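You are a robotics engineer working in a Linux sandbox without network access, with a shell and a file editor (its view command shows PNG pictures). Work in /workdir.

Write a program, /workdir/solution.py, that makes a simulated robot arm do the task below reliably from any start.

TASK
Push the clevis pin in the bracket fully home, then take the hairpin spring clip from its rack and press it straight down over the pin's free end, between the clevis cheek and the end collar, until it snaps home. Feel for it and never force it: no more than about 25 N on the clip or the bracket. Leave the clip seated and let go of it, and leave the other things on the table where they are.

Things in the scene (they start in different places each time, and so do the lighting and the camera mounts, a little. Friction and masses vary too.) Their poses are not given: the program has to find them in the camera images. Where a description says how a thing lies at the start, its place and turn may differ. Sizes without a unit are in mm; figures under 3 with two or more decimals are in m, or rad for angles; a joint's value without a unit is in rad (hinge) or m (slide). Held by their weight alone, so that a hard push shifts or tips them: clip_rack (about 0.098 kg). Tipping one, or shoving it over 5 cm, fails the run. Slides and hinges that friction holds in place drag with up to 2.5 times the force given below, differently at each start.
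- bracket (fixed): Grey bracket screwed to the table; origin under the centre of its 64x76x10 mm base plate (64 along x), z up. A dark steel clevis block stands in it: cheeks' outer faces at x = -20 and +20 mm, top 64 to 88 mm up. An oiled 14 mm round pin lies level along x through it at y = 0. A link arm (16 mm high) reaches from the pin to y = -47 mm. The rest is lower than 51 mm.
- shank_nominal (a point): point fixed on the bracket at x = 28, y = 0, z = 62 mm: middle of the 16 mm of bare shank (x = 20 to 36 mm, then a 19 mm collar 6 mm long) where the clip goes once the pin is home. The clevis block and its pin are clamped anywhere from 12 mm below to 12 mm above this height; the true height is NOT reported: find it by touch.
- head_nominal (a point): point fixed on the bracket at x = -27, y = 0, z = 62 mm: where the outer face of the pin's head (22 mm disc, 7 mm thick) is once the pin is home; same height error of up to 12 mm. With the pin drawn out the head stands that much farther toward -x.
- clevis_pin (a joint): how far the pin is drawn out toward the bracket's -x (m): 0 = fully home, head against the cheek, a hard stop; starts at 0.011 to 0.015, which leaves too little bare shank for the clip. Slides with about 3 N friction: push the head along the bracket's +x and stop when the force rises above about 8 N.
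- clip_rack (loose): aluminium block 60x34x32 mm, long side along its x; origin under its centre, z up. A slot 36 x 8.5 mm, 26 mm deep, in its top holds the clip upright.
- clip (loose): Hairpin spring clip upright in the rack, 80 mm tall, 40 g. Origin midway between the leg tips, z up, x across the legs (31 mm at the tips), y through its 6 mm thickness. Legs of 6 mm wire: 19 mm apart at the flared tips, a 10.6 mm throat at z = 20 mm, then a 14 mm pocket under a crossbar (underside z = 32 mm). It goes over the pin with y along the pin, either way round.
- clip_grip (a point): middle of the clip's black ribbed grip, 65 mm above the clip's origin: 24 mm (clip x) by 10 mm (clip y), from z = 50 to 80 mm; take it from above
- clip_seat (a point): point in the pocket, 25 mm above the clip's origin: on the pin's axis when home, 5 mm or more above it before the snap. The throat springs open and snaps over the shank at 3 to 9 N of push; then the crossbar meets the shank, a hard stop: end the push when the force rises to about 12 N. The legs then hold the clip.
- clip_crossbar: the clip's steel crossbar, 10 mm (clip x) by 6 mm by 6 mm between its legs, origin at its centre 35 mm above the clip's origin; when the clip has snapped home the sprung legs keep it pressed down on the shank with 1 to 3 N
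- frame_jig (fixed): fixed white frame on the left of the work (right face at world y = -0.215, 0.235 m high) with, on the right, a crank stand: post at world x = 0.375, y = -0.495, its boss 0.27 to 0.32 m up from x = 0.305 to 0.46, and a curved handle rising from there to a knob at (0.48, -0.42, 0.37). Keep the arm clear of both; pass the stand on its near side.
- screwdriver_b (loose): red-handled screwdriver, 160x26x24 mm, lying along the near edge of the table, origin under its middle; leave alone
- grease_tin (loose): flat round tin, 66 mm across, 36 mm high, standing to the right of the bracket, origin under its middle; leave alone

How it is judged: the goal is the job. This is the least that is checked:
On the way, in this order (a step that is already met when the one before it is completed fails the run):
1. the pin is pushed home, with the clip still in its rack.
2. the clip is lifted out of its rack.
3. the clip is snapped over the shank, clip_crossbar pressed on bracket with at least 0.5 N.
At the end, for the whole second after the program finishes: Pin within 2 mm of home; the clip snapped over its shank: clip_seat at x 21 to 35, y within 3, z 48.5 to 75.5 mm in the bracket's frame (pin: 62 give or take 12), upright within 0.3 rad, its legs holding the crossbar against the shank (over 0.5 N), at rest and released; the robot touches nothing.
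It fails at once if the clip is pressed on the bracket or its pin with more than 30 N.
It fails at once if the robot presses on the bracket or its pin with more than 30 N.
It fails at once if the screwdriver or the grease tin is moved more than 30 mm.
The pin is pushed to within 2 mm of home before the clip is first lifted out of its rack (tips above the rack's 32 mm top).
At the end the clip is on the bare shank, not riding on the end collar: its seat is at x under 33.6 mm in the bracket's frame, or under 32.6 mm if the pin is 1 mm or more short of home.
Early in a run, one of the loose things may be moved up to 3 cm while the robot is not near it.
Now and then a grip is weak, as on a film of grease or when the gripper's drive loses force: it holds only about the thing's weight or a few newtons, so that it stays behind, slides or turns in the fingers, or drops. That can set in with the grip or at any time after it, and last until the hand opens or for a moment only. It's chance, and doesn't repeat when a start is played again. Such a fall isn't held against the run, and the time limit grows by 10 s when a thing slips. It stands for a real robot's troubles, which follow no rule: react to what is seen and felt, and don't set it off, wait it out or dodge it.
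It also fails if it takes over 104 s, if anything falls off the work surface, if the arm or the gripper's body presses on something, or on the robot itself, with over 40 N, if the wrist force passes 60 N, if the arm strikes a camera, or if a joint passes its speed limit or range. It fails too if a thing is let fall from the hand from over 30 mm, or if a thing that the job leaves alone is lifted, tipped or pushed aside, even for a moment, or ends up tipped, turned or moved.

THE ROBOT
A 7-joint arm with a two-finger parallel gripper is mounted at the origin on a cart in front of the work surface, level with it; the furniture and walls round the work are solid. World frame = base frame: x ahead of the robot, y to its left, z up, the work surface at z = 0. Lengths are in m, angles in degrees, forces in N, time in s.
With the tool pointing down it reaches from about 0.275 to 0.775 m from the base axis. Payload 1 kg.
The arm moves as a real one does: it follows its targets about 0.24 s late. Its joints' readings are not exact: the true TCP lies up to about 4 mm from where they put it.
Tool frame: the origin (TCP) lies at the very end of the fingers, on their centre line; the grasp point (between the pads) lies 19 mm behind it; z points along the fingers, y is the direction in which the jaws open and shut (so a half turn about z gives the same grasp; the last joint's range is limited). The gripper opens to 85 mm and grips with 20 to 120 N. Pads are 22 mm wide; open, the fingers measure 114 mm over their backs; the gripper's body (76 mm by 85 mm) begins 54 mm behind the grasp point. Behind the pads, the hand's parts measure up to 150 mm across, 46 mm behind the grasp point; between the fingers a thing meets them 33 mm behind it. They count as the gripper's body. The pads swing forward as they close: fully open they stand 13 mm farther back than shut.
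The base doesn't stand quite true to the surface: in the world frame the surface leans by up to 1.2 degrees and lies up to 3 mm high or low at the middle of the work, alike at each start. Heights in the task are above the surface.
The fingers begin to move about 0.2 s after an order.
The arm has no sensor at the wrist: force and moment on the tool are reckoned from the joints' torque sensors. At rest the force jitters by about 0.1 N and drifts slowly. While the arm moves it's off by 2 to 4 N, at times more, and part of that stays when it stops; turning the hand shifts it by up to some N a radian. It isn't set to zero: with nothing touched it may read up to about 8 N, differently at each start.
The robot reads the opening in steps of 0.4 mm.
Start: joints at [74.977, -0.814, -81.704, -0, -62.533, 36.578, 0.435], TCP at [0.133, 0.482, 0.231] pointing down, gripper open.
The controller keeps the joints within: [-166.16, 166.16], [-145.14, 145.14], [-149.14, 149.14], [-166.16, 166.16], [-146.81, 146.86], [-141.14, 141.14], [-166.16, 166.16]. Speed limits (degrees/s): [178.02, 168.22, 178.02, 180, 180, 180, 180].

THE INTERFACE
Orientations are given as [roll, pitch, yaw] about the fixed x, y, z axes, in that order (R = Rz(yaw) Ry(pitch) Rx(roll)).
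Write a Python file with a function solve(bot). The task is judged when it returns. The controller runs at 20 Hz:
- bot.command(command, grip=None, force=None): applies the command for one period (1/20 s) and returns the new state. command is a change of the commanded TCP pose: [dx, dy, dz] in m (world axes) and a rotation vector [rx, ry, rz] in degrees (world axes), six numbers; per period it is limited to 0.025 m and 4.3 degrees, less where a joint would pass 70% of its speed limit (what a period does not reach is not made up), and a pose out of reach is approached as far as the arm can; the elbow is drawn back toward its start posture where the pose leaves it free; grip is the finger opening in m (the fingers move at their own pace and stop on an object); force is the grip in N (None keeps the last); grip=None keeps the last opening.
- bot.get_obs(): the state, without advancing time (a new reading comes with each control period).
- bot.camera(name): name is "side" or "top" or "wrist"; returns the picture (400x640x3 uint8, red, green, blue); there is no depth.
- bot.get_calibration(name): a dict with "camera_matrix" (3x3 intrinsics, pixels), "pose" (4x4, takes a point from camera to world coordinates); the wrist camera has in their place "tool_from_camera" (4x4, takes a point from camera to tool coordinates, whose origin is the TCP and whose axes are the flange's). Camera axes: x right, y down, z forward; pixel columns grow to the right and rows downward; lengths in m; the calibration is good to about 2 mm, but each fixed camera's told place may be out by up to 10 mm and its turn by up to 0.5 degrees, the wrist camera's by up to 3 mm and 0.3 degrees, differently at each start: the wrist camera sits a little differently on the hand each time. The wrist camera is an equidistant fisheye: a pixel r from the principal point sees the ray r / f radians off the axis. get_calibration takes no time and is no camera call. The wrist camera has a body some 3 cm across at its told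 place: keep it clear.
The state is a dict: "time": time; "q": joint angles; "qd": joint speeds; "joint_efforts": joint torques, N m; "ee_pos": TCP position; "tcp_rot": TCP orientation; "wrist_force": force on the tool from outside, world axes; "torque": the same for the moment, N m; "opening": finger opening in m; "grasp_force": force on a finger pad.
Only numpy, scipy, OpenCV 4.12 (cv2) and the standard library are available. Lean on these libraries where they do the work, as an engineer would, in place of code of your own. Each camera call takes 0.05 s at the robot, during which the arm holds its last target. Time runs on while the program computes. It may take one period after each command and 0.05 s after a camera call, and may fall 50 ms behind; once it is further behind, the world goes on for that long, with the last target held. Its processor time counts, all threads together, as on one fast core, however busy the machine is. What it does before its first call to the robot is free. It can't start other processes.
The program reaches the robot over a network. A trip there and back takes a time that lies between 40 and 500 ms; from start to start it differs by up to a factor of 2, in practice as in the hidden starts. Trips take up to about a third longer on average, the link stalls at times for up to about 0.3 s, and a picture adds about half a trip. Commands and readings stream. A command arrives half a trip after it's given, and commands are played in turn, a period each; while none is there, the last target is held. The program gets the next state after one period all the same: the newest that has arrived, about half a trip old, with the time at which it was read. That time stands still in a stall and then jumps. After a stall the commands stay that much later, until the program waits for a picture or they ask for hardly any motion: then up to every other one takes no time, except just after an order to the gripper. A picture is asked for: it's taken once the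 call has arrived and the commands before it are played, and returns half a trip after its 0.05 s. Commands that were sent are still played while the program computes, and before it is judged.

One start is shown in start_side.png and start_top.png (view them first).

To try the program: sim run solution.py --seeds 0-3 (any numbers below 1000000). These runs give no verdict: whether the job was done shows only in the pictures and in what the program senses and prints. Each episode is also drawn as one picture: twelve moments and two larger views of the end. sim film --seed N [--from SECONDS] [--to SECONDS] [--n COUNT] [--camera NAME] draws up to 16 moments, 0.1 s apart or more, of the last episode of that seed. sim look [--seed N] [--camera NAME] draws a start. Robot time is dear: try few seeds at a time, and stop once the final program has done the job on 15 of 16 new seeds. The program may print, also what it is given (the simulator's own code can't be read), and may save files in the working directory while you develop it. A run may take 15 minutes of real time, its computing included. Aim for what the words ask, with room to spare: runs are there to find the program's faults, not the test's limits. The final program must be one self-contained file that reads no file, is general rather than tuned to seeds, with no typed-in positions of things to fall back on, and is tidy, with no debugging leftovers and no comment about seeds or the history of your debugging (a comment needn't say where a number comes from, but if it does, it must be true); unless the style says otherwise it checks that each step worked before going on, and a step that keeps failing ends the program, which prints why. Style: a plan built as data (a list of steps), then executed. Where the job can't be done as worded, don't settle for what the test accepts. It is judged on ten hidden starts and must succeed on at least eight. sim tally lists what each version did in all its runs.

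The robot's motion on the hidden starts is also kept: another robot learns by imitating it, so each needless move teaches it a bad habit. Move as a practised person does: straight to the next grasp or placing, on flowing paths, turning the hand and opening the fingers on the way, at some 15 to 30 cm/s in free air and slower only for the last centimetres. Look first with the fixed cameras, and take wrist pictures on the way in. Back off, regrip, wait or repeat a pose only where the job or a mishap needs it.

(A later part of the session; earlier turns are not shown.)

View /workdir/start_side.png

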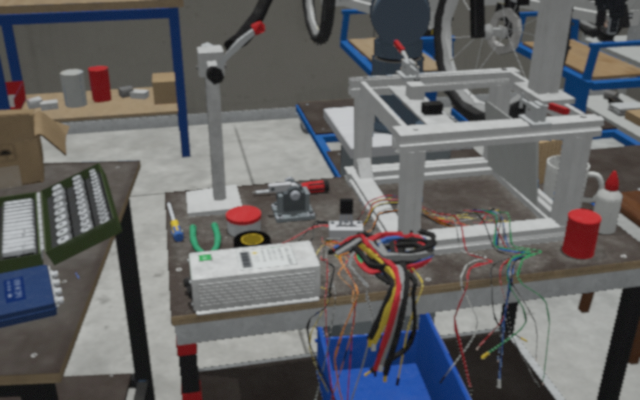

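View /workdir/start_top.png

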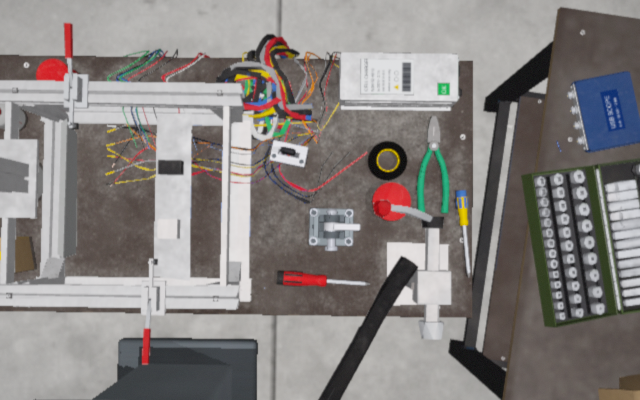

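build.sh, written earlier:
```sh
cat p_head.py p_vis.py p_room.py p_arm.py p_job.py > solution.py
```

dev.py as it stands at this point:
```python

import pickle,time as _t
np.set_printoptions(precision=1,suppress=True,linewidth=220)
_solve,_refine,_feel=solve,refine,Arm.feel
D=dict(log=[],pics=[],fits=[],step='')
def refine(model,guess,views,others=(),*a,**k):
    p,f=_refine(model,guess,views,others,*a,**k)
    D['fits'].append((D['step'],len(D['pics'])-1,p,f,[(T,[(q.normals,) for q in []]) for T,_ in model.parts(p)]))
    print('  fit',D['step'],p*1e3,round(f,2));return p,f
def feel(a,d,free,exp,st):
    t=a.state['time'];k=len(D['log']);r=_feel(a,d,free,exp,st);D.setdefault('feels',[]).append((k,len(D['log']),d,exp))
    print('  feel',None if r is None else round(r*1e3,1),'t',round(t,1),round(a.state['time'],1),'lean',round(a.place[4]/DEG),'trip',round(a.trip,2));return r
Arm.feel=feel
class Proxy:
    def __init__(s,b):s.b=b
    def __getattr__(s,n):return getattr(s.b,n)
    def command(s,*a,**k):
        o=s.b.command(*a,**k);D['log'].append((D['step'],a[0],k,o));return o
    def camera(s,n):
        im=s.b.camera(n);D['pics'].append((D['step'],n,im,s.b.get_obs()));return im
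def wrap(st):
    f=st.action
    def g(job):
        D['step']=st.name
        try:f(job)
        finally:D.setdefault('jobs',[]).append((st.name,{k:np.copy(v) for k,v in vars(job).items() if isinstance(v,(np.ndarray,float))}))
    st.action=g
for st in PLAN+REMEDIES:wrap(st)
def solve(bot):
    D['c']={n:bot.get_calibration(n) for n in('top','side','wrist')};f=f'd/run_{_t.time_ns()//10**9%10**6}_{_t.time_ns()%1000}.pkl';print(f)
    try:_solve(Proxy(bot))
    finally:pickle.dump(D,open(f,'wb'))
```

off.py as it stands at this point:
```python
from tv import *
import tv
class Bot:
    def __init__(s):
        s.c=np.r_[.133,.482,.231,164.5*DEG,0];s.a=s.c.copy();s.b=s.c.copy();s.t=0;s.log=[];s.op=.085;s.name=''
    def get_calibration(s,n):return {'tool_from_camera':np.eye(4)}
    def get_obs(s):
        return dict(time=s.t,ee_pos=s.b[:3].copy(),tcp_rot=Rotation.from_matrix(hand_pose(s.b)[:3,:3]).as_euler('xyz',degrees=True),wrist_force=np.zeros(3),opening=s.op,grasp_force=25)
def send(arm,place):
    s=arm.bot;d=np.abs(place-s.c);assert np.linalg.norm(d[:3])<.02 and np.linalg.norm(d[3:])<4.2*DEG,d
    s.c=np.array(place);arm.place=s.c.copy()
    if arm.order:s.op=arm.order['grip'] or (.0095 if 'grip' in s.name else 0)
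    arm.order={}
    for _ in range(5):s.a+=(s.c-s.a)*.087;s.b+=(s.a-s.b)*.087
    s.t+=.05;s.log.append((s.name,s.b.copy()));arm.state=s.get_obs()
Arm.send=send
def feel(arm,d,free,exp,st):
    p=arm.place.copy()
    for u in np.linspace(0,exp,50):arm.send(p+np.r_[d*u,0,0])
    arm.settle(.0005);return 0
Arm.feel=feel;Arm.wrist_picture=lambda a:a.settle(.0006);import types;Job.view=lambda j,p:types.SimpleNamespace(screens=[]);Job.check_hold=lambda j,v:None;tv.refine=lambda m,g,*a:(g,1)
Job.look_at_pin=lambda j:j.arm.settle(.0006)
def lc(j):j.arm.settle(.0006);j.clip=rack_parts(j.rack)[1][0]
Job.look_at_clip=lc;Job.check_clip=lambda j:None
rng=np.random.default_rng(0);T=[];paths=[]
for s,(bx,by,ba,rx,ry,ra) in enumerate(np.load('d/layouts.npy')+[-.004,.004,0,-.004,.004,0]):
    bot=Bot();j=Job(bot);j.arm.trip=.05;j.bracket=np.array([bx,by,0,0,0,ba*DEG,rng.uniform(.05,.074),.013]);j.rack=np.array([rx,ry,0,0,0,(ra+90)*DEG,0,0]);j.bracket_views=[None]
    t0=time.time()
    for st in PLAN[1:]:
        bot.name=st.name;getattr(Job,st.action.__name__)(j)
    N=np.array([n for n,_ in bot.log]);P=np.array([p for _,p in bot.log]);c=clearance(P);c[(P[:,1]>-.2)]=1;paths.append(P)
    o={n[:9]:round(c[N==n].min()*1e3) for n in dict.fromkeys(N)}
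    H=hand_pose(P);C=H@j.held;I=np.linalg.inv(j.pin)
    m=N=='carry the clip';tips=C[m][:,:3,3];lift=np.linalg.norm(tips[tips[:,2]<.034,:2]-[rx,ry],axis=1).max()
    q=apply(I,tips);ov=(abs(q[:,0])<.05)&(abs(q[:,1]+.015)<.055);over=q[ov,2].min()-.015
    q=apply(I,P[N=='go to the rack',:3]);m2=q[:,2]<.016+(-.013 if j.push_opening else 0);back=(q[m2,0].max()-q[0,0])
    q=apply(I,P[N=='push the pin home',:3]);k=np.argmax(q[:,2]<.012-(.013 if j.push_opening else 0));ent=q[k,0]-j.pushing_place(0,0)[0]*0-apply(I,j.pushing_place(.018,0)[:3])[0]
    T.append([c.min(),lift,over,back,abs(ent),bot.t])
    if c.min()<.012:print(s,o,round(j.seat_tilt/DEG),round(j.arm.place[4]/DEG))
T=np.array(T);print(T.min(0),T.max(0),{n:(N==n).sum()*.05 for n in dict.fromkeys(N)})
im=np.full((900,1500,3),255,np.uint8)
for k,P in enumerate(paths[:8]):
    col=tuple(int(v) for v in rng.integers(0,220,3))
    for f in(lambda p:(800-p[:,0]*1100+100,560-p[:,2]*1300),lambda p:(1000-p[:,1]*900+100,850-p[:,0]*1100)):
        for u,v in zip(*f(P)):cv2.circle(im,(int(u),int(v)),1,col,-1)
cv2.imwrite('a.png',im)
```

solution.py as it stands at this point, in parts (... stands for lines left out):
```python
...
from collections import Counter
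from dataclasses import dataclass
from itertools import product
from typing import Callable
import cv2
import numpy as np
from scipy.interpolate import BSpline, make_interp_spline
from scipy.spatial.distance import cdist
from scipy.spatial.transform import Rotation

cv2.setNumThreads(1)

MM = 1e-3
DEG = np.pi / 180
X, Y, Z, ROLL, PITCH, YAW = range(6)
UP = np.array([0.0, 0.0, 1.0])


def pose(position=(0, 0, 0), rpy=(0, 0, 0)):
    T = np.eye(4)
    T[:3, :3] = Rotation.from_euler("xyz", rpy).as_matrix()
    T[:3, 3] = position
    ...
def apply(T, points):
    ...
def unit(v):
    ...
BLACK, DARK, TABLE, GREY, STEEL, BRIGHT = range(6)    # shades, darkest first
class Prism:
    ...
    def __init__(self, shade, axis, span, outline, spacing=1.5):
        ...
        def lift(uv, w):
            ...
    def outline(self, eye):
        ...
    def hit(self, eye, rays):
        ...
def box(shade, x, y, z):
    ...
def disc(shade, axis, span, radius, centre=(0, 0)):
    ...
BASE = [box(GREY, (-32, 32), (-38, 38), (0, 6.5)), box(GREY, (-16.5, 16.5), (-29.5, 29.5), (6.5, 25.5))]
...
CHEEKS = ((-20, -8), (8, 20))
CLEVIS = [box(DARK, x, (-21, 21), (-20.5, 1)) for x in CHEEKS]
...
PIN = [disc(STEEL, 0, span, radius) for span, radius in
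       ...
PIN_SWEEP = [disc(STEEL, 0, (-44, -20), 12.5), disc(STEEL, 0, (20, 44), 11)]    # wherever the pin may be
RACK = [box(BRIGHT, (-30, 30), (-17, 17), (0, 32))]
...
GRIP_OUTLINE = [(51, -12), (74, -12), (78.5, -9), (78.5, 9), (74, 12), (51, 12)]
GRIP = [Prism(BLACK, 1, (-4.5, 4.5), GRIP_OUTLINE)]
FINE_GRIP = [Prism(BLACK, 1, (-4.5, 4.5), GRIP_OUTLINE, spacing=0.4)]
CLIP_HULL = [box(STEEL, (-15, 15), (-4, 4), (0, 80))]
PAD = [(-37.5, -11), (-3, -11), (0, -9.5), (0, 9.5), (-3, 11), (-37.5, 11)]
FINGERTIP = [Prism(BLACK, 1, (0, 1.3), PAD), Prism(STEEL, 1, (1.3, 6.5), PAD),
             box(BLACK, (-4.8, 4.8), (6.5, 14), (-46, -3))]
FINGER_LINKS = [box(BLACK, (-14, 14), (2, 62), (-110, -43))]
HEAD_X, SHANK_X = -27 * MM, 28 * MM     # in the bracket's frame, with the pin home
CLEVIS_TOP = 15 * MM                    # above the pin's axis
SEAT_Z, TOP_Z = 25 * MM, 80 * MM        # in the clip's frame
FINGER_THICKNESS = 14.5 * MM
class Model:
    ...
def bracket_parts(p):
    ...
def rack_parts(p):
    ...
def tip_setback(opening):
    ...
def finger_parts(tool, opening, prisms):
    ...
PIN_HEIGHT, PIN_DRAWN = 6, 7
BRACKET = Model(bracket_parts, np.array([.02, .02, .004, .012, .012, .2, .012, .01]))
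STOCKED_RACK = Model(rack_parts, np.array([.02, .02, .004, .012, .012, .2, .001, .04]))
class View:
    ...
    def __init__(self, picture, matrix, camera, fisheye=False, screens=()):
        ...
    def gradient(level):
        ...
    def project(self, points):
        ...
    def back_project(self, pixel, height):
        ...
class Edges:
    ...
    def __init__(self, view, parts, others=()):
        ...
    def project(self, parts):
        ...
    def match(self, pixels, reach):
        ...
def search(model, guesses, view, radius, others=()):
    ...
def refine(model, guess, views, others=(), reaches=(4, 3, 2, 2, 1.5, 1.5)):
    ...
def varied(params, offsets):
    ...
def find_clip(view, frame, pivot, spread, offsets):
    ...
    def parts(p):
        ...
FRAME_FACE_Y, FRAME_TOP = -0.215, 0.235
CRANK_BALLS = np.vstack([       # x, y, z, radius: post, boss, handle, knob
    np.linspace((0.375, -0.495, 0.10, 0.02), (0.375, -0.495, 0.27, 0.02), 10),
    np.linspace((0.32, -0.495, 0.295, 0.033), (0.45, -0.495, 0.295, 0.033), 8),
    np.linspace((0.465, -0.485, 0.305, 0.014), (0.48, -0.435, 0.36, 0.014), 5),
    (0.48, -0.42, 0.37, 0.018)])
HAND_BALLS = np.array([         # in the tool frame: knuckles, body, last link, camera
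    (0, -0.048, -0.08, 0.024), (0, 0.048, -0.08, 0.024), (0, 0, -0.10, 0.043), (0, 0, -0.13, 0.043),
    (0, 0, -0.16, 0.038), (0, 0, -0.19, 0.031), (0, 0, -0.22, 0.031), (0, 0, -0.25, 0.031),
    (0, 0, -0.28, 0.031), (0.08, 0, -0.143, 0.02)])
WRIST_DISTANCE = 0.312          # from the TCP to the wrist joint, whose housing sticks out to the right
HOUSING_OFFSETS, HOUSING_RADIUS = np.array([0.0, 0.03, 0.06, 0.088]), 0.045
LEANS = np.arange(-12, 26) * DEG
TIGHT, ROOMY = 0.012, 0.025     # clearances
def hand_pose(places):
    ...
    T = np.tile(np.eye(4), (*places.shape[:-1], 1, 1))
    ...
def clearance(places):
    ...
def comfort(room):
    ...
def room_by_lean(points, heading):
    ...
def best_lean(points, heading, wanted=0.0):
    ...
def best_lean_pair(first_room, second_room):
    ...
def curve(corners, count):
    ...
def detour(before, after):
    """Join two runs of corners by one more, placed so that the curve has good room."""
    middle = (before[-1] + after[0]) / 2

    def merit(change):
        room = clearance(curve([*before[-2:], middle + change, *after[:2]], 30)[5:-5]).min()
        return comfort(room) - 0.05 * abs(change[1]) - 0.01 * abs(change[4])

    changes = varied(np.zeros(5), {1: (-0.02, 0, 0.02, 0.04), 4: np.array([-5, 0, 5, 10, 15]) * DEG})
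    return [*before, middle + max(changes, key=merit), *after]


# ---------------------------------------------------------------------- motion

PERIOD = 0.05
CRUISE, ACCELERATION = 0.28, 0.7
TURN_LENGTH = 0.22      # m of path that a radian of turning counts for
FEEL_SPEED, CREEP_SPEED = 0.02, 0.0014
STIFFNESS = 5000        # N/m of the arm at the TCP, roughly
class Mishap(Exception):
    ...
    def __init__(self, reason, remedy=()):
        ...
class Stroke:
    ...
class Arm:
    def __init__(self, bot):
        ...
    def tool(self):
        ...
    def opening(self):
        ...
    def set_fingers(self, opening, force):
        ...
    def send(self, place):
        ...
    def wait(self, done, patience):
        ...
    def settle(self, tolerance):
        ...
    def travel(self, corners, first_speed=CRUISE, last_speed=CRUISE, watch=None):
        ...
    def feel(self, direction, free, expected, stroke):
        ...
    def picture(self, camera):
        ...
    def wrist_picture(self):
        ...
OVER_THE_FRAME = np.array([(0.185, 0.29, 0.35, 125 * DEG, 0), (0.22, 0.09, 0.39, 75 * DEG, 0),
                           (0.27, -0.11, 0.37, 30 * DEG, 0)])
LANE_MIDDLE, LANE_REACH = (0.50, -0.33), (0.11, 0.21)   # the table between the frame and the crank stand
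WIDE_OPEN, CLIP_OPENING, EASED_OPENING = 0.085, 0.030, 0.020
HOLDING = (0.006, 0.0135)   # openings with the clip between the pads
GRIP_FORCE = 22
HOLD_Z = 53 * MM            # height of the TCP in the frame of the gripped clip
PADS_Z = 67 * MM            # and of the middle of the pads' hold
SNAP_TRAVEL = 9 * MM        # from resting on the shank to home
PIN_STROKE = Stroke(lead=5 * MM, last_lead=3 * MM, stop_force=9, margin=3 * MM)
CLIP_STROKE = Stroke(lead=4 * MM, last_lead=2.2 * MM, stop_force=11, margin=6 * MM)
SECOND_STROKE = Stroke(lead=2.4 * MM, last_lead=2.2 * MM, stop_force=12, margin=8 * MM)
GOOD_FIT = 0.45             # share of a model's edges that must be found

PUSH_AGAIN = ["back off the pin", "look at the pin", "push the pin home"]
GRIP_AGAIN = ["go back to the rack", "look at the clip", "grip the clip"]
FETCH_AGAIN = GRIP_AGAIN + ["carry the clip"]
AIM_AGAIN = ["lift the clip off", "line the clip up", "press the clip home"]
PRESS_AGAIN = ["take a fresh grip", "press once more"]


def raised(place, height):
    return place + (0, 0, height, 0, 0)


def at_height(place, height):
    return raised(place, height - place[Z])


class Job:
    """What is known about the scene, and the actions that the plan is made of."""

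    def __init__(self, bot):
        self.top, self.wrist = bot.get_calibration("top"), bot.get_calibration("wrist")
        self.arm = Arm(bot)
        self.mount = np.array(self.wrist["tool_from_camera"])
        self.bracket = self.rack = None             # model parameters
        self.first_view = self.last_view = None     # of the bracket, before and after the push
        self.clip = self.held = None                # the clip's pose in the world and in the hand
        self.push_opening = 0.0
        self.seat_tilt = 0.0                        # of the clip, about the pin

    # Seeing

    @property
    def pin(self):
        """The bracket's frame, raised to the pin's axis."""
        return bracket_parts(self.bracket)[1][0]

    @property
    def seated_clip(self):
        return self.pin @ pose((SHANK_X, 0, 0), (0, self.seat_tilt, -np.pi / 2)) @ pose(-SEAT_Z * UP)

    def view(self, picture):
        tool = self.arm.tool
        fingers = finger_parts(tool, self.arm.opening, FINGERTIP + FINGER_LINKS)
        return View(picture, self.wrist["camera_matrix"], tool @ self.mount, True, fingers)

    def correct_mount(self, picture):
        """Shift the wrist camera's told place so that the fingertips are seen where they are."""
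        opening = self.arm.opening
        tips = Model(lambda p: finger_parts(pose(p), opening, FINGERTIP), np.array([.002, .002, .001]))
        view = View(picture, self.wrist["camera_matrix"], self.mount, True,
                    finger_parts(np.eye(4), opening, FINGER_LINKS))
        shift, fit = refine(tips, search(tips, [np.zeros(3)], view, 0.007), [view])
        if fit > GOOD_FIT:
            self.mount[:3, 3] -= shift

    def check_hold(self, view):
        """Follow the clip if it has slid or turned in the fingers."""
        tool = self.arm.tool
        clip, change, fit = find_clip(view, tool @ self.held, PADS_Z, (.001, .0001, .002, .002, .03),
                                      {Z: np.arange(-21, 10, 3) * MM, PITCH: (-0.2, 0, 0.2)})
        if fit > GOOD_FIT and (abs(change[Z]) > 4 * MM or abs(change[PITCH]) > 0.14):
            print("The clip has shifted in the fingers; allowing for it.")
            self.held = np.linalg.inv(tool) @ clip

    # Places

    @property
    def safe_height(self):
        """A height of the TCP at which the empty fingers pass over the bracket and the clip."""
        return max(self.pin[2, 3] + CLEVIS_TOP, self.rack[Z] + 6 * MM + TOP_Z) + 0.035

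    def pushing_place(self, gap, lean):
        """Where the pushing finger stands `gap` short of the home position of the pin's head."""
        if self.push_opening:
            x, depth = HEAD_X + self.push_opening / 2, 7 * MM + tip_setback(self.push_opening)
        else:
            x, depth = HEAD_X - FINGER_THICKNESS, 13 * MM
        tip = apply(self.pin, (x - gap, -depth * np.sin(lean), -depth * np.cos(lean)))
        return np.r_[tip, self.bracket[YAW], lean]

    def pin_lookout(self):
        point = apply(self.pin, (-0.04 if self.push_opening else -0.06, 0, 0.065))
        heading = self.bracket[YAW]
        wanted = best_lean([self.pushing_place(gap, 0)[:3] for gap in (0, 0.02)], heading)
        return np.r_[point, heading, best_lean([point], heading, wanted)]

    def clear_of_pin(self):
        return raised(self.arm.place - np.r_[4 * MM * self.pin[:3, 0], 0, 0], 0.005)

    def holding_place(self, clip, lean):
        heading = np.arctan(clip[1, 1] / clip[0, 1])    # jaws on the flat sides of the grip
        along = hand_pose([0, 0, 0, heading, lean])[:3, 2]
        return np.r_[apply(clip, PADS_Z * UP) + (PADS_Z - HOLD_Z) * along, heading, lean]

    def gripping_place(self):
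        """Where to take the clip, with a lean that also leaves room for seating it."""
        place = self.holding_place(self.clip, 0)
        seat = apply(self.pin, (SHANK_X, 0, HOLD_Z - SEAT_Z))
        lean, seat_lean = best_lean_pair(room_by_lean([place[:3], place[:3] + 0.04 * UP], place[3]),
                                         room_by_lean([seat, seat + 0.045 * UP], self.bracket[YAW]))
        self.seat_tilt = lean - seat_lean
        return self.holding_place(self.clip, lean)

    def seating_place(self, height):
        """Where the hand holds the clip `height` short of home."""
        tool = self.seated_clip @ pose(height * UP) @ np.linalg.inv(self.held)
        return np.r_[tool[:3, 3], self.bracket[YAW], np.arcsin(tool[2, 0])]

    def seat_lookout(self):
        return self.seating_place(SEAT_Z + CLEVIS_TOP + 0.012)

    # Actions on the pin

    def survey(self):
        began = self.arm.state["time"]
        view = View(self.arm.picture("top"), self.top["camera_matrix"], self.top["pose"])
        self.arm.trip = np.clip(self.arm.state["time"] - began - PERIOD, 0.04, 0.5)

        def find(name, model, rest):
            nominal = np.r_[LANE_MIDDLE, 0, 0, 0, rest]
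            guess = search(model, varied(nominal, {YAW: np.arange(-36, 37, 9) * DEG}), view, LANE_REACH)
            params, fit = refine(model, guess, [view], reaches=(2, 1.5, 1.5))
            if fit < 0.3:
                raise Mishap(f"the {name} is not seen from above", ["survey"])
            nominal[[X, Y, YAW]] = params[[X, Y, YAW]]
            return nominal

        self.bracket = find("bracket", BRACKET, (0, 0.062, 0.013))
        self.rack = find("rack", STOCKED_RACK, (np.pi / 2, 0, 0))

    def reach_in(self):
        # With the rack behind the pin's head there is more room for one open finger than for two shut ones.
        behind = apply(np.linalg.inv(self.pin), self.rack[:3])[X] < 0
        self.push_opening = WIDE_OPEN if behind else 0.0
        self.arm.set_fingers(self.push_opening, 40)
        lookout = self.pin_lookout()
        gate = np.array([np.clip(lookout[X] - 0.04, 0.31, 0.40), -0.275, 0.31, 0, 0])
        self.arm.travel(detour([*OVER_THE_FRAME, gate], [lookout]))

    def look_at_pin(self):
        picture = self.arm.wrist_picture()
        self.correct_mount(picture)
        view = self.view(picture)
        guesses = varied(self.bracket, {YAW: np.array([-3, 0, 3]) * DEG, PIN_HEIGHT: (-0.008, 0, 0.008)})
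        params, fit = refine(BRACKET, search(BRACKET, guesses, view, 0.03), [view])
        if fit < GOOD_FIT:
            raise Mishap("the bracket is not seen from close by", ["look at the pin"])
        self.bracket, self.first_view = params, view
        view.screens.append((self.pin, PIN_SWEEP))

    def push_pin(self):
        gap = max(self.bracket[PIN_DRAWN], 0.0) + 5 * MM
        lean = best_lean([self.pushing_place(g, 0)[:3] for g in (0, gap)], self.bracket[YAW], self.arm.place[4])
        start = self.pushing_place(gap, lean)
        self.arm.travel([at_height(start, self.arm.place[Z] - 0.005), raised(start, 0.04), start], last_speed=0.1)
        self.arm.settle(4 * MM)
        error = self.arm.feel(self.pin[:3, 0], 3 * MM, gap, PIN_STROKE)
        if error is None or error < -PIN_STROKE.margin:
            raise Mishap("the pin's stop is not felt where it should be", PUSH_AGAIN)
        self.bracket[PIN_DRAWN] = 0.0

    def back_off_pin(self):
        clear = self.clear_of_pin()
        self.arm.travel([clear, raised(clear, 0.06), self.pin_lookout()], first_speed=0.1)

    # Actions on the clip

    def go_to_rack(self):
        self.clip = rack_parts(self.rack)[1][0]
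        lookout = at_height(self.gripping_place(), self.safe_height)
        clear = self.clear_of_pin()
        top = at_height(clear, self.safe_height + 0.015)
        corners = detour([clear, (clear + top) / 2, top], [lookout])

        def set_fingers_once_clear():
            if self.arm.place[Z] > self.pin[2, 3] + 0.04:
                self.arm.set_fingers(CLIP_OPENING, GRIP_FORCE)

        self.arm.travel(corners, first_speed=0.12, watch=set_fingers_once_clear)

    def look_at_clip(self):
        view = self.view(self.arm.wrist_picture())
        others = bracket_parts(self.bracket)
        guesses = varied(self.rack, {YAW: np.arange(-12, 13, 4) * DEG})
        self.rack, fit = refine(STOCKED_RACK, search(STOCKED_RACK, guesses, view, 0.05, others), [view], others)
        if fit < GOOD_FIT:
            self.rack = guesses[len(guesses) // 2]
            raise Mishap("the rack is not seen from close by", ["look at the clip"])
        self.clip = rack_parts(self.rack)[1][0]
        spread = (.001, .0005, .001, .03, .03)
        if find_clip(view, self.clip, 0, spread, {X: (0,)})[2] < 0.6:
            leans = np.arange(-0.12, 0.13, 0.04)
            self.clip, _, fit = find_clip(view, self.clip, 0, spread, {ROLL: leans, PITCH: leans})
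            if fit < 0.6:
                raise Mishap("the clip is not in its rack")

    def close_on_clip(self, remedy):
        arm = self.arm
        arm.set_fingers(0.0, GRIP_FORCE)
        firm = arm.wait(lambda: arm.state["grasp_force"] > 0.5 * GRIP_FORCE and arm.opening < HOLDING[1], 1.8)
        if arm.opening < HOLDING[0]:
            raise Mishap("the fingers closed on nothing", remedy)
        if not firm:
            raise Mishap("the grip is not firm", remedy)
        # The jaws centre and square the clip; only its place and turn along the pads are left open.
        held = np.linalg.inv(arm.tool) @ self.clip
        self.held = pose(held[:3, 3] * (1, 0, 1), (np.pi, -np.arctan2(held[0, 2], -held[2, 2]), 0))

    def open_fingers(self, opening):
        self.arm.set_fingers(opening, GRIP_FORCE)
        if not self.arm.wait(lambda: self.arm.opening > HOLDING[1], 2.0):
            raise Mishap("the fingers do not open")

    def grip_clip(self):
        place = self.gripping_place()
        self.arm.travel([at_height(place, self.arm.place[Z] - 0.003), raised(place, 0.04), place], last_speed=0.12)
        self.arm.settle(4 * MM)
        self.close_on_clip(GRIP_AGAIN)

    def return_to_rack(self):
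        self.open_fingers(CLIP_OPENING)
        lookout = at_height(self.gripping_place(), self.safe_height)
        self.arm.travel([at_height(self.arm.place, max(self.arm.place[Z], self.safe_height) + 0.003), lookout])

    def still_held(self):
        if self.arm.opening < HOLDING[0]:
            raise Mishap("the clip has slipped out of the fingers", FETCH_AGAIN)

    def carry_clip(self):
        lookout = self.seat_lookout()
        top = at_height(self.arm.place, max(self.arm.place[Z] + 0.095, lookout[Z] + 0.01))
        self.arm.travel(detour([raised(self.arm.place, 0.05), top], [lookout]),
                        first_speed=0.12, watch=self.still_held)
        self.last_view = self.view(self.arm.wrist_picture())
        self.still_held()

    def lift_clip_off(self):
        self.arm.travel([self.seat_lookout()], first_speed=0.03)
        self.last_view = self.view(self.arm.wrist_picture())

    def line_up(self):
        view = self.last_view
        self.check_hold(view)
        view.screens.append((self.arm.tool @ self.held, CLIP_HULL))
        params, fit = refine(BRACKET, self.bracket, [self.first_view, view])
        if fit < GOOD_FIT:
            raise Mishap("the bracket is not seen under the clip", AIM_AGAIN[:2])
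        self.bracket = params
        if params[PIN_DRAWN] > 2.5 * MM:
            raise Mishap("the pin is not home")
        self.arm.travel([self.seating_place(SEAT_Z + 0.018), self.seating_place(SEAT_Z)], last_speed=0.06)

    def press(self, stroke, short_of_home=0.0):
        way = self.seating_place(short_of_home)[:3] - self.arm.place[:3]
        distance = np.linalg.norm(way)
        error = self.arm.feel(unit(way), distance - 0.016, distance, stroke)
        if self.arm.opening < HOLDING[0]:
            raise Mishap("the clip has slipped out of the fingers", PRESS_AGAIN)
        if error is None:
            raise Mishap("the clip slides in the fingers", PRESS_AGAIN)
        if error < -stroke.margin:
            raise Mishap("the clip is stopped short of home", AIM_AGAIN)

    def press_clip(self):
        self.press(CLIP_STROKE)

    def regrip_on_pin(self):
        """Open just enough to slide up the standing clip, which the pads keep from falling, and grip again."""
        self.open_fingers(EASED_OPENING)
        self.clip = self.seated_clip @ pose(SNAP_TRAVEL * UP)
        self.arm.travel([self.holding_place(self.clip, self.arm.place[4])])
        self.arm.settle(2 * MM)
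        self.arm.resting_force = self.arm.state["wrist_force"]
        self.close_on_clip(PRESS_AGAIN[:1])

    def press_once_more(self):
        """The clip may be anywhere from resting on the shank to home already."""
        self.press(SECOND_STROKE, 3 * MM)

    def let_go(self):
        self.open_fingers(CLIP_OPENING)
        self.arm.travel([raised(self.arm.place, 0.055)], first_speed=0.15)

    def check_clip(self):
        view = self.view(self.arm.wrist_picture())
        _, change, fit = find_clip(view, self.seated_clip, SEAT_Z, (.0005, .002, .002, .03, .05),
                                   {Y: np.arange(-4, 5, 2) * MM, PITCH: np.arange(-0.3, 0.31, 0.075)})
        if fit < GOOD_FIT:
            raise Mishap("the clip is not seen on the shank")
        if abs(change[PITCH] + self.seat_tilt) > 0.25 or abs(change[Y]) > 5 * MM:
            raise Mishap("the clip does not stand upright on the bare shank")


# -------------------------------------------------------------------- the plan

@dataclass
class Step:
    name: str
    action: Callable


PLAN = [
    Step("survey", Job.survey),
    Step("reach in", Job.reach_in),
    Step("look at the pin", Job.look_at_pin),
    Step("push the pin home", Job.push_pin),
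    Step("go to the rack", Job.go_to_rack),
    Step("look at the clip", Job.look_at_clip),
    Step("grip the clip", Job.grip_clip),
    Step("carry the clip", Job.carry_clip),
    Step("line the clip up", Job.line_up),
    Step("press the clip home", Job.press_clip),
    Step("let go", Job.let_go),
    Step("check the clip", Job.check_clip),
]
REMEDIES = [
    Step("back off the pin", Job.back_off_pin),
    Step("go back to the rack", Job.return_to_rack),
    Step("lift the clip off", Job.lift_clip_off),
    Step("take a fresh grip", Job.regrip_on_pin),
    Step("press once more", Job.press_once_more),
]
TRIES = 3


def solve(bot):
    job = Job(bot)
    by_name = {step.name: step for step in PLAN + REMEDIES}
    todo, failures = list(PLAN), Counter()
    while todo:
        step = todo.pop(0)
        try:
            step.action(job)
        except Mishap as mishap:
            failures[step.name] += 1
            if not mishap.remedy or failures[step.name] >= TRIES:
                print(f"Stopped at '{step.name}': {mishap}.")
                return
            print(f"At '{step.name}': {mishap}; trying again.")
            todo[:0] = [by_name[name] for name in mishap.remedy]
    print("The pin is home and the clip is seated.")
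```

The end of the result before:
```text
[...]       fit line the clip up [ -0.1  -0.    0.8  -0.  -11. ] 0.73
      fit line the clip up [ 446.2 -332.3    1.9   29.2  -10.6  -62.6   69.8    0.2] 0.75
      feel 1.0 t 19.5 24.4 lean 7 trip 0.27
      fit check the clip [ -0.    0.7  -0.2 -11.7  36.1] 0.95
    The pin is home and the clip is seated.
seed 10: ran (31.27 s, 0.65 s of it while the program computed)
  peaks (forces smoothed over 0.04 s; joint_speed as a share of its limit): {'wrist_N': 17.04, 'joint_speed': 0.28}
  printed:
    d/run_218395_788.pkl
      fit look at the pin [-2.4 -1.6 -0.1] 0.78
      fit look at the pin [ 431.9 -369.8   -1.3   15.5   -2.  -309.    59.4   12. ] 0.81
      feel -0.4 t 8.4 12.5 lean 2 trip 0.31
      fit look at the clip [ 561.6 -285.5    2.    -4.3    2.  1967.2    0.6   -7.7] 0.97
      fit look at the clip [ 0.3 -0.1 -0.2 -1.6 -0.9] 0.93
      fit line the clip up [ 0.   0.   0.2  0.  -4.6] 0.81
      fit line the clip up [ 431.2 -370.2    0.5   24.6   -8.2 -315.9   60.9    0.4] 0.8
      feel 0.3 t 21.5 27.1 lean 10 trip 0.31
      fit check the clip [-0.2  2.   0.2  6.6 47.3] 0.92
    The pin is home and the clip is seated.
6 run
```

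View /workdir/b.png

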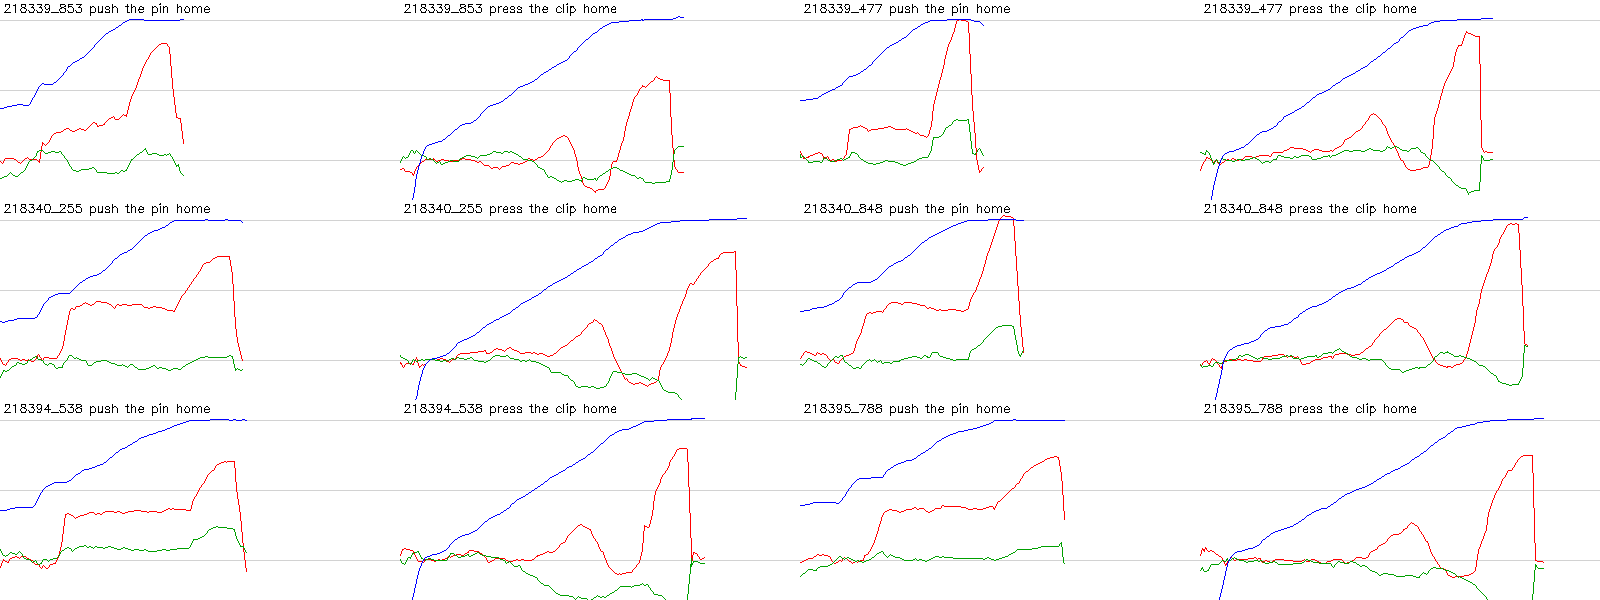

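```bash
cd /workdir; python3 - <<'E'
s=open('p_job.py').read()
s=s.replace("lead=5 * MM, last_lead=3 * MM","lead=5 * MM, last_lead=2.2 * MM").replace("lead=4 * MM, last_lead=2.2 * MM","lead=4 * MM, last_lead=1.7 * MM").replace("lead=2.4 * MM, last_lead=2.2 * MM","lead=2 * MM, last_lead=1.7 * MM")
a=s.index('PUSH_AGAIN =');b=s.index('\n\ndef raised')
s=s[:a]+'''# Remedies: the steps to run after a mishap.  The plan resumes at the last one.
PUSH_AGAIN = ["back off the pin", "look at the pin"]
FETCH_AGAIN = ["go back to the rack", "look at the clip"]
GRIP_AGAIN = ["ease the fingers", "grip the clip"]
AIM_AGAIN = ["lift the clip off", "line the clip up"]
PRESS_AGAIN = ["slide up the clip", "grip the clip on the pin", "press once more", "let go"]
RESEAT = ["reach for the clip on the pin", "grip the clip on the pin", "press once more", "let go"]
FIND_ON_PIN = ["rise over the pin", "look for the clip on the pin", *RESEAT]
'''+s[b:]
a=s.index('    def look_at_clip');
s=s[:a]+'''    def look_at_clip(self):
        view = self.view(self.arm.wrist_picture())
        others = bracket_parts(self.bracket)
        guesses = varied(self.rack, {YAW: np.arange(-12, 13, 4) * DEG})
        params, fit = refine(STOCKED_RACK, search(STOCKED_RACK, guesses, view, 0.05, others), [view], others)
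        if fit < GOOD_FIT:
            raise Mishap("the rack is not seen from close by", FETCH_AGAIN)
        self.rack, self.clip = params, rack_parts(params)[1][0]
        spread, leans = (.001, .0005, .001, .03, .03), np.arange(-0.12, 0.13, 0.04)
        if find_clip(view, self.clip, 0, spread, {X: (0,)})[2] < CLEAR_FIT:
            clip, _, fit = find_clip(view, self.clip, 0, spread, {ROLL: leans, PITCH: leans})
            if fit < CLEAR_FIT:
                raise Mishap("the clip is not seen in its rack", FETCH_AGAIN)
            self.clip = clip

    def return_to_rack(self):
        self.arm.set_fingers(CLIP_OPENING, GRIP_FORCE)
        if self.arm.opening > HOLDING[0]:
            self.open_fingers(CLIP_OPENING)
        lookout = at_height(self.gripping_place(), self.safe_height)
        self.arm.travel([at_height(self.arm.place, max(self.arm.place[Z], self.safe_height)), lookout])

    def descend_to(self, place):
        height = self.arm.place[Z] - place[Z]
        self.arm.travel([raised(place, 0.95 * height), raised(place, 0.6 * height), place], last_speed=0.12)
        self.arm.settle(4 * MM)

    def reach_for_clip(self):
        self.descend_to(self.gripping_place())

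    def open_fingers(self, opening=EASED_OPENING):
        self.arm.set_fingers(opening, GRIP_FORCE)
        if not self.arm.wait(lambda: self.arm.opening > HOLDING[1], 2.0):
            raise Mishap("the fingers do not open")

    def close_fingers(self, if_empty, if_weak):
        arm = self.arm
        arm.set_fingers(0.0, GRIP_FORCE)
        firm = arm.wait(lambda: arm.state["grasp_force"] > 0.5 * GRIP_FORCE and arm.opening < HOLDING[1], 1.8)
        if arm.opening < HOLDING[0]:
            raise Mishap("the fingers closed on nothing", if_empty)
        if not firm:
            raise Mishap("the grip is not firm", if_weak)
        # The jaws centre and square the clip; only its place and turn along the pads are left open.
        held = np.linalg.inv(arm.tool) @ self.clip
        self.held = pose(held[:3, 3] * (1, 0, 1), (np.pi, -np.arctan2(held[0, 2], -held[2, 2]), 0))

    def grip_clip(self):
        self.close_fingers(FETCH_AGAIN, GRIP_AGAIN)

    def still_held(self):
        if self.arm.opening < HOLDING[0]:
            over_pin = np.linalg.norm((self.arm.tool[:3, 3] - self.seat_lookout()[:3])[:2]) < 0.012
            raise Mishap("the clip has slipped out of the fingers", FIND_ON_PIN if over_pin else FETCH_AGAIN)

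    def look_past_clip(self):
        self.last_view = self.view(self.arm.wrist_picture())
        self.still_held()

    def carry_clip(self):
        lookout = self.seat_lookout()
        top = at_height(self.arm.place, max(self.arm.place[Z] + 0.095, lookout[Z] + 0.01))
        self.arm.travel(detour([raised(self.arm.place, 0.05), top], [lookout]),
                        first_speed=0.12, watch=self.still_held)
        self.look_past_clip()

    def lift_clip_off(self):
        self.arm.travel([self.seat_lookout()], first_speed=0.03)
        self.look_past_clip()

    def line_up(self):
        view = self.last_view
        self.check_hold(view)
        view.screens.append((self.arm.tool @ self.held, CLIP_HULL))
        params, fit = refine(BRACKET, self.bracket, [self.first_view, view])
        if fit < GOOD_FIT:
            raise Mishap("the bracket is not seen under the clip", AIM_AGAIN)
        if params[PIN_DRAWN] > 2.5 * MM:
            raise Mishap("the pin is not home")
        self.bracket = params
        self.arm.travel([self.seating_place(SEAT_Z + 0.018), self.seating_place(SEAT_Z)],
                        last_speed=0.06, watch=self.still_held)

    def press(self, stroke, short_of_home):
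        way = self.seating_place(short_of_home)[:3] - self.arm.place[:3]
        distance = np.linalg.norm(way)
        error = self.arm.feel(unit(way), distance - 0.016, distance, stroke)
        self.still_held()
        if error is None:
            raise Mishap("the clip slides in the fingers", PRESS_AGAIN)
        if error < -stroke.margin:
            raise Mishap("the clip is stopped short of home", AIM_AGAIN)

    def press_clip(self):
        self.press(CLIP_STROKE, 0.0)

    def let_go(self):
        self.open_fingers(CLIP_OPENING)
        self.arm.travel([self.pin_clip_lookout()], first_speed=0.15)

    def see_clip_on_pin(self, height, leans):
        """Find the clip standing about `height` short of home; return how it differs from that pose."""
        view = self.view(self.arm.wrist_picture())
        offsets = {Y: np.arange(-4, 5, 2) * MM, ROLL: leans, PITCH: np.arange(-0.45, 0.46, 0.075)}
        self.clip, change, fit = find_clip(view, self.seated_clip @ pose(height * UP), SEAT_Z - height,
                                           (.0005, .002, .002, .03, .05), offsets)
        if fit < GOOD_FIT:
            raise Mishap("the clip is not seen on the shank")
        return change

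    def check_clip(self):
        change = self.see_clip_on_pin(0.0, (0,))
        if abs(change[PITCH] + self.seat_tilt) > 0.22:
            raise Mishap("the clip leans on the shank", RESEAT)

    # Actions on a clip that stands loose on the pin

    def slide_up_clip(self):
        """Open just enough for a fresh grip, so that the pads still keep the clip from falling."""
        self.open_fingers()
        self.clip = self.seated_clip @ pose(SNAP_TRAVEL * UP)
        self.arm.travel([self.holding_place(self.clip, self.arm.place[LEAN])])
        self.arm.settle(2 * MM)

    def rise_over_pin(self):
        self.arm.set_fingers(CLIP_OPENING, GRIP_FORCE)
        self.arm.travel([self.pin_clip_lookout()])

    def look_for_clip_on_pin(self):
        self.see_clip_on_pin(SNAP_TRAVEL, (-0.2, -0.1, 0, 0.1, 0.2))

    def reach_for_clip_on_pin(self):
        place = self.holding_place(self.clip, 0)
        tilt = np.arctan2(-self.clip[:3, 2] @ self.pin[:3, 1], self.clip[2, 2])
        wanted = self.seating_place(0)[LEAN] + self.seat_tilt - tilt
        self.descend_to(self.holding_place(self.clip, best_lean([place[:3]], place[HEADING], wanted)))

    def grip_clip_on_pin(self):
        """Grip the clip and stand it upright by turning it about the pin."""
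        self.arm.resting_force = self.arm.state["wrist_force"]
        self.close_fingers(FIND_ON_PIN, PRESS_AGAIN)
        height = (np.linalg.inv(self.pin) @ self.clip @ pose(SEAT_Z * UP))[2, 3]
        self.arm.travel([self.seating_place(height)], first_speed=0.03, last_speed=0.03)

    def press_once_more(self):
        """The clip may be anywhere from resting on the shank to home already."""
        self.press(SECOND_STROKE, 3 * MM)


# -------------------------------------------------------------------- the plan

@dataclass
class Step:
    name: str
    action: Callable


PLAN = [
    Step("survey", Job.survey),
    Step("reach in", Job.reach_in),
    Step("look at the pin", Job.look_at_pin),
    Step("push the pin home", Job.push_pin),
    Step("go to the rack", Job.go_to_rack),
    Step("look at the clip", Job.look_at_clip),
    Step("reach for the clip", Job.reach_for_clip),
    Step("grip the clip", Job.grip_clip),
    Step("carry the clip", Job.carry_clip),
    Step("line the clip up", Job.line_up),
    Step("press the clip home", Job.press_clip),
    Step("let go", Job.let_go),
    Step("check the clip", Job.check_clip),
]
REMEDY_STEPS = [
    Step("back off the pin", Job.back_off_pin),
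    Step("go back to the rack", Job.return_to_rack),
    Step("ease the fingers", Job.open_fingers),
    Step("lift the clip off", Job.lift_clip_off),
    Step("slide up the clip", Job.slide_up_clip),
    Step("rise over the pin", Job.rise_over_pin),
    Step("look for the clip on the pin", Job.look_for_clip_on_pin),
    Step("reach for the clip on the pin", Job.reach_for_clip_on_pin),
    Step("grip the clip on the pin", Job.grip_clip_on_pin),
    Step("press once more", Job.press_once_more),
]
TRIES = 3


def solve(bot):
    job = Job(bot)
    by_name = {step.name: step for step in PLAN + REMEDY_STEPS}
    todo, failures = list(PLAN), Counter()
    while todo:
        step = todo.pop(0)
        try:
            step.action(job)
        except Mishap as mishap:
            failures[step.name] += 1
            if not mishap.remedy or failures[step.name] >= TRIES:
                print(f"Stopped at '{step.name}': {mishap}.")
                return
            print(f"At '{step.name}': {mishap}; trying again.")
            *first, resume = [by_name[name] for name in mishap.remedy]
            todo = first + PLAN[PLAN.index(resume):]
    print("The pin is home and the clip is seated.")
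'''
s=s.replace('''    # Actions on the pin
''','''    def pin_clip_lookout(self):
        """Above the seated clip, clear of it."""
        return raised(self.seating_place(0), 0.055)

    # Actions on the pin
''')
s=s.replace("GOOD_FIT = 0.45             # share of a model's edges that must be found","GOOD_FIT, CLEAR_FIT = 0.45, 0.6     # shares of a model's edges that must be found")
s=s.replace("self.arm.place[4]","self.arm.place[LEAN]").replace("place[3])","place[HEADING])")
s=s.replace('''        tilt = np.arctan2(-self.clip[:3, 2] @ self.pin[:3, 1], self.clip[2, 2])
        wanted = self.seating_place(0)[LEAN] + self.seat_tilt - tilt
''','''        towards_left = np.arcsin(self.clip[:3, 2] @ self.pin[:3, 1])
        wanted = self.seating_place(0)[LEAN] + self.seat_tilt + towards_left
''')
open('p_job.py','w').write(s)
s=open('p_head.py').read()
s=s.replace("X, Y, Z, ROLL, PITCH, YAW = range(6)\n","X, Y, Z, ROLL, PITCH, YAW = range(6)    # of a model's parameters\nHEADING, LEAN = 3, 4                    # of a place of the hand, after X, Y, Z\n")
open('p_head.py','w').write(s)
s=open('p_room.py').read()
s=s.replace("abs(change[1]) - 0.01 * abs(change[4])","abs(change[Y]) - 0.01 * abs(change[LEAN])").replace("{1: (-0.02, 0, 0.02, 0.04), 4:","{Y: (-0.02, 0, 0.02, 0.04), LEAN:")
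open('p_room.py','w').write(s)
E
sed -i 's/PLAN+REMEDIES/PLAN+REMEDY_STEPS/' dev.py; sed -i "s/if 'grip' in s.name/if 'grip the' in s.name/" off.py; sh build.sh; python3 off.py | tail -1
cat > inj.py <<'E'

S=dict(n=0,weak=False,used=set())
_cmd=Proxy.command
def command(s,c,**k):
    st=D['step'];o=s.b.get_obs()
    def once(x):
        if x in FAULT and x not in S['used']:S['used'].add(x);print('INJECT',x,round(o['time'],1));return True
    if k.get('grip',0)>0:S['weak']=False
    if st=='grip the clip' and k.get('grip')==0 and once('stay'):k['grip']=.0115;S['weak']='stay';S['z']=o['ee_pos'][2]
    if S['weak']=='stay' and o['ee_pos'][2]>S['z']+.03:k['grip']=0;S['weak']=False
    if st=='press the clip home':
        S['n']+=1
        if S['n']==45 and once('slide'):k['grip']=.0112
    if st=='line the clip up' and once('drop'):k['grip']=.0115;S['n2']=8
    if 'n2' in S:
        S['n2']-=1
        if S['n2']==0:k['grip']=0
    o=dict(_cmd(s,c,**k))
    if S['weak']=='stay' and o['opening']<.0125:o['grasp_force']=25
    return o
Proxy.command=command
if 'moved' in FAULT:
    _a=PLAN[0].action
    def sv(j):_a(j);j.rack[:2]+=MOVE
    PLAN[0].action=sv
E
cat > inj.sh <<'E'
sh build.sh; (cat solution.py dev.py; echo "FAULT='$2';MOVE=(${3:-0,0})"; cat inj.py) > _inj.py; sim run _inj.py --seeds $1 | grep -v survey
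E
sh inj.sh 11 "stay slide moved" 0.015,-0.026; sh inj.sh 12 "drop moved" -0.02,0.022
```

```text
[ 0.0073  0.      0.0118  0.      0.     17.45  ] [ 0.03    0.      0.0122  0.      0.0003 18.6   ] {np.str_('reach in'): np.float64(5.15), np.str_('look at the pin'): np.float64(0.45), np.str_('push the pin home'): np.float64(3.85), np.str_('go to the rack'): np.float64(1.55), np.str_('look at the clip'): np.float64(0.4), np.str_('reach for the clip'): np.float64(0.8500000000000001), np.str_('grip the clip'): np.float64(0.05), np.str_('carry the clip'): np.float64(2.0), np.str_('line the clip up'): np.float64(0.55), np.str_('press the clip home'): np.float64(2.7), np.str_('let go'): np.float64(0.65)}
seed 11: ran (31.32 s, 1.67 s of it while the program computed)
  peaks (forces smoothed over 0.04 s; joint_speed as a share of its limit): {'wrist_N': 13.27, 'joint_speed': 0.28}
  printed:
    d/run_218600_596.pkl
      fit look at the pin [-3.3  1.  -0.1] 0.81
      fit look at the pin [ 446.3 -343.4   -0.7   13.2   -6.6  -14.6   49.3   11.5] 0.78
      feel 0.6 t 8.6 14.4 lean 3 trip 0.42
      fit look at the clip [ 581.6 -340.3    1.5   -0.3   -4.8 1390.8   -0.4    0.7] 0.92
      fit look at the clip [ 0.1 -0.2 -0.2 -2.9 -2.8] 0.93
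    INJECT stay 19.0
    At 'carry the clip': the clip has slipped out of the fingers; trying again.
      fit look for the clip on the pin [ -0.1  -5.5  -0.3 150.  467.6] 0.56
    At 'grip the clip on the pin': the fingers closed on nothing; trying again.
      fit look for the clip on the pin [ -0.1  -4.8  -0.3 149.4 462.5] 0.44
    Stopped at 'look for the clip on the pin': the clip is not seen on the shank.
seed 11 drawn, picture: /workdir/pics/film_21_11.png
1 run
seed 12: ran (33.95 s, 1.12 s of it while the program computed)
  peaks (forces smoothed over 0.04 s; joint_speed as a share of its limit): {'wrist_N': 19.04, 'joint_speed': 0.28}
  printed:
    d/run_218665_245.pkl
      fit look at the pin [-0.7 -0.  -0.5] 0.75
      fit look at the pin [ 450.5 -335.5    0.8   14.8   -8.9   85.1   57.5   12. ] 0.8
      feel -0.6 t 8.6 12.8 lean 0 trip 0.37
      fit look at the clip [ 606.1 -276.     2.7   -7.4   -1.  1282.7    0.1   -2. ] 0.81
      fit look at the clip [-0.3  0.2 -0.2  3.7  4. ] 0.78
      fit line the clip up [  0.6  -0.    1.2  -0.  -28.6] 0.97
      fit line the clip up [ 449.5 -335.8    3.2   22.1  -13.9   84.7   58.7    0.3] 0.86
    INJECT drop 21.5
      feel None t 22.1 30.0 lean 5 trip 0.37
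    At 'press the clip home': the clip has slipped out of the fingers; trying again.
      fit look for the clip on the pin [ -0.1  -6.5   0.1  62.7 446.2] 0.37
    Stopped at 'look for the clip on the pin': the clip is not seen on the shank.
seed 12 drawn, picture: /workdir/pics/film_22_12.png
1 run
```

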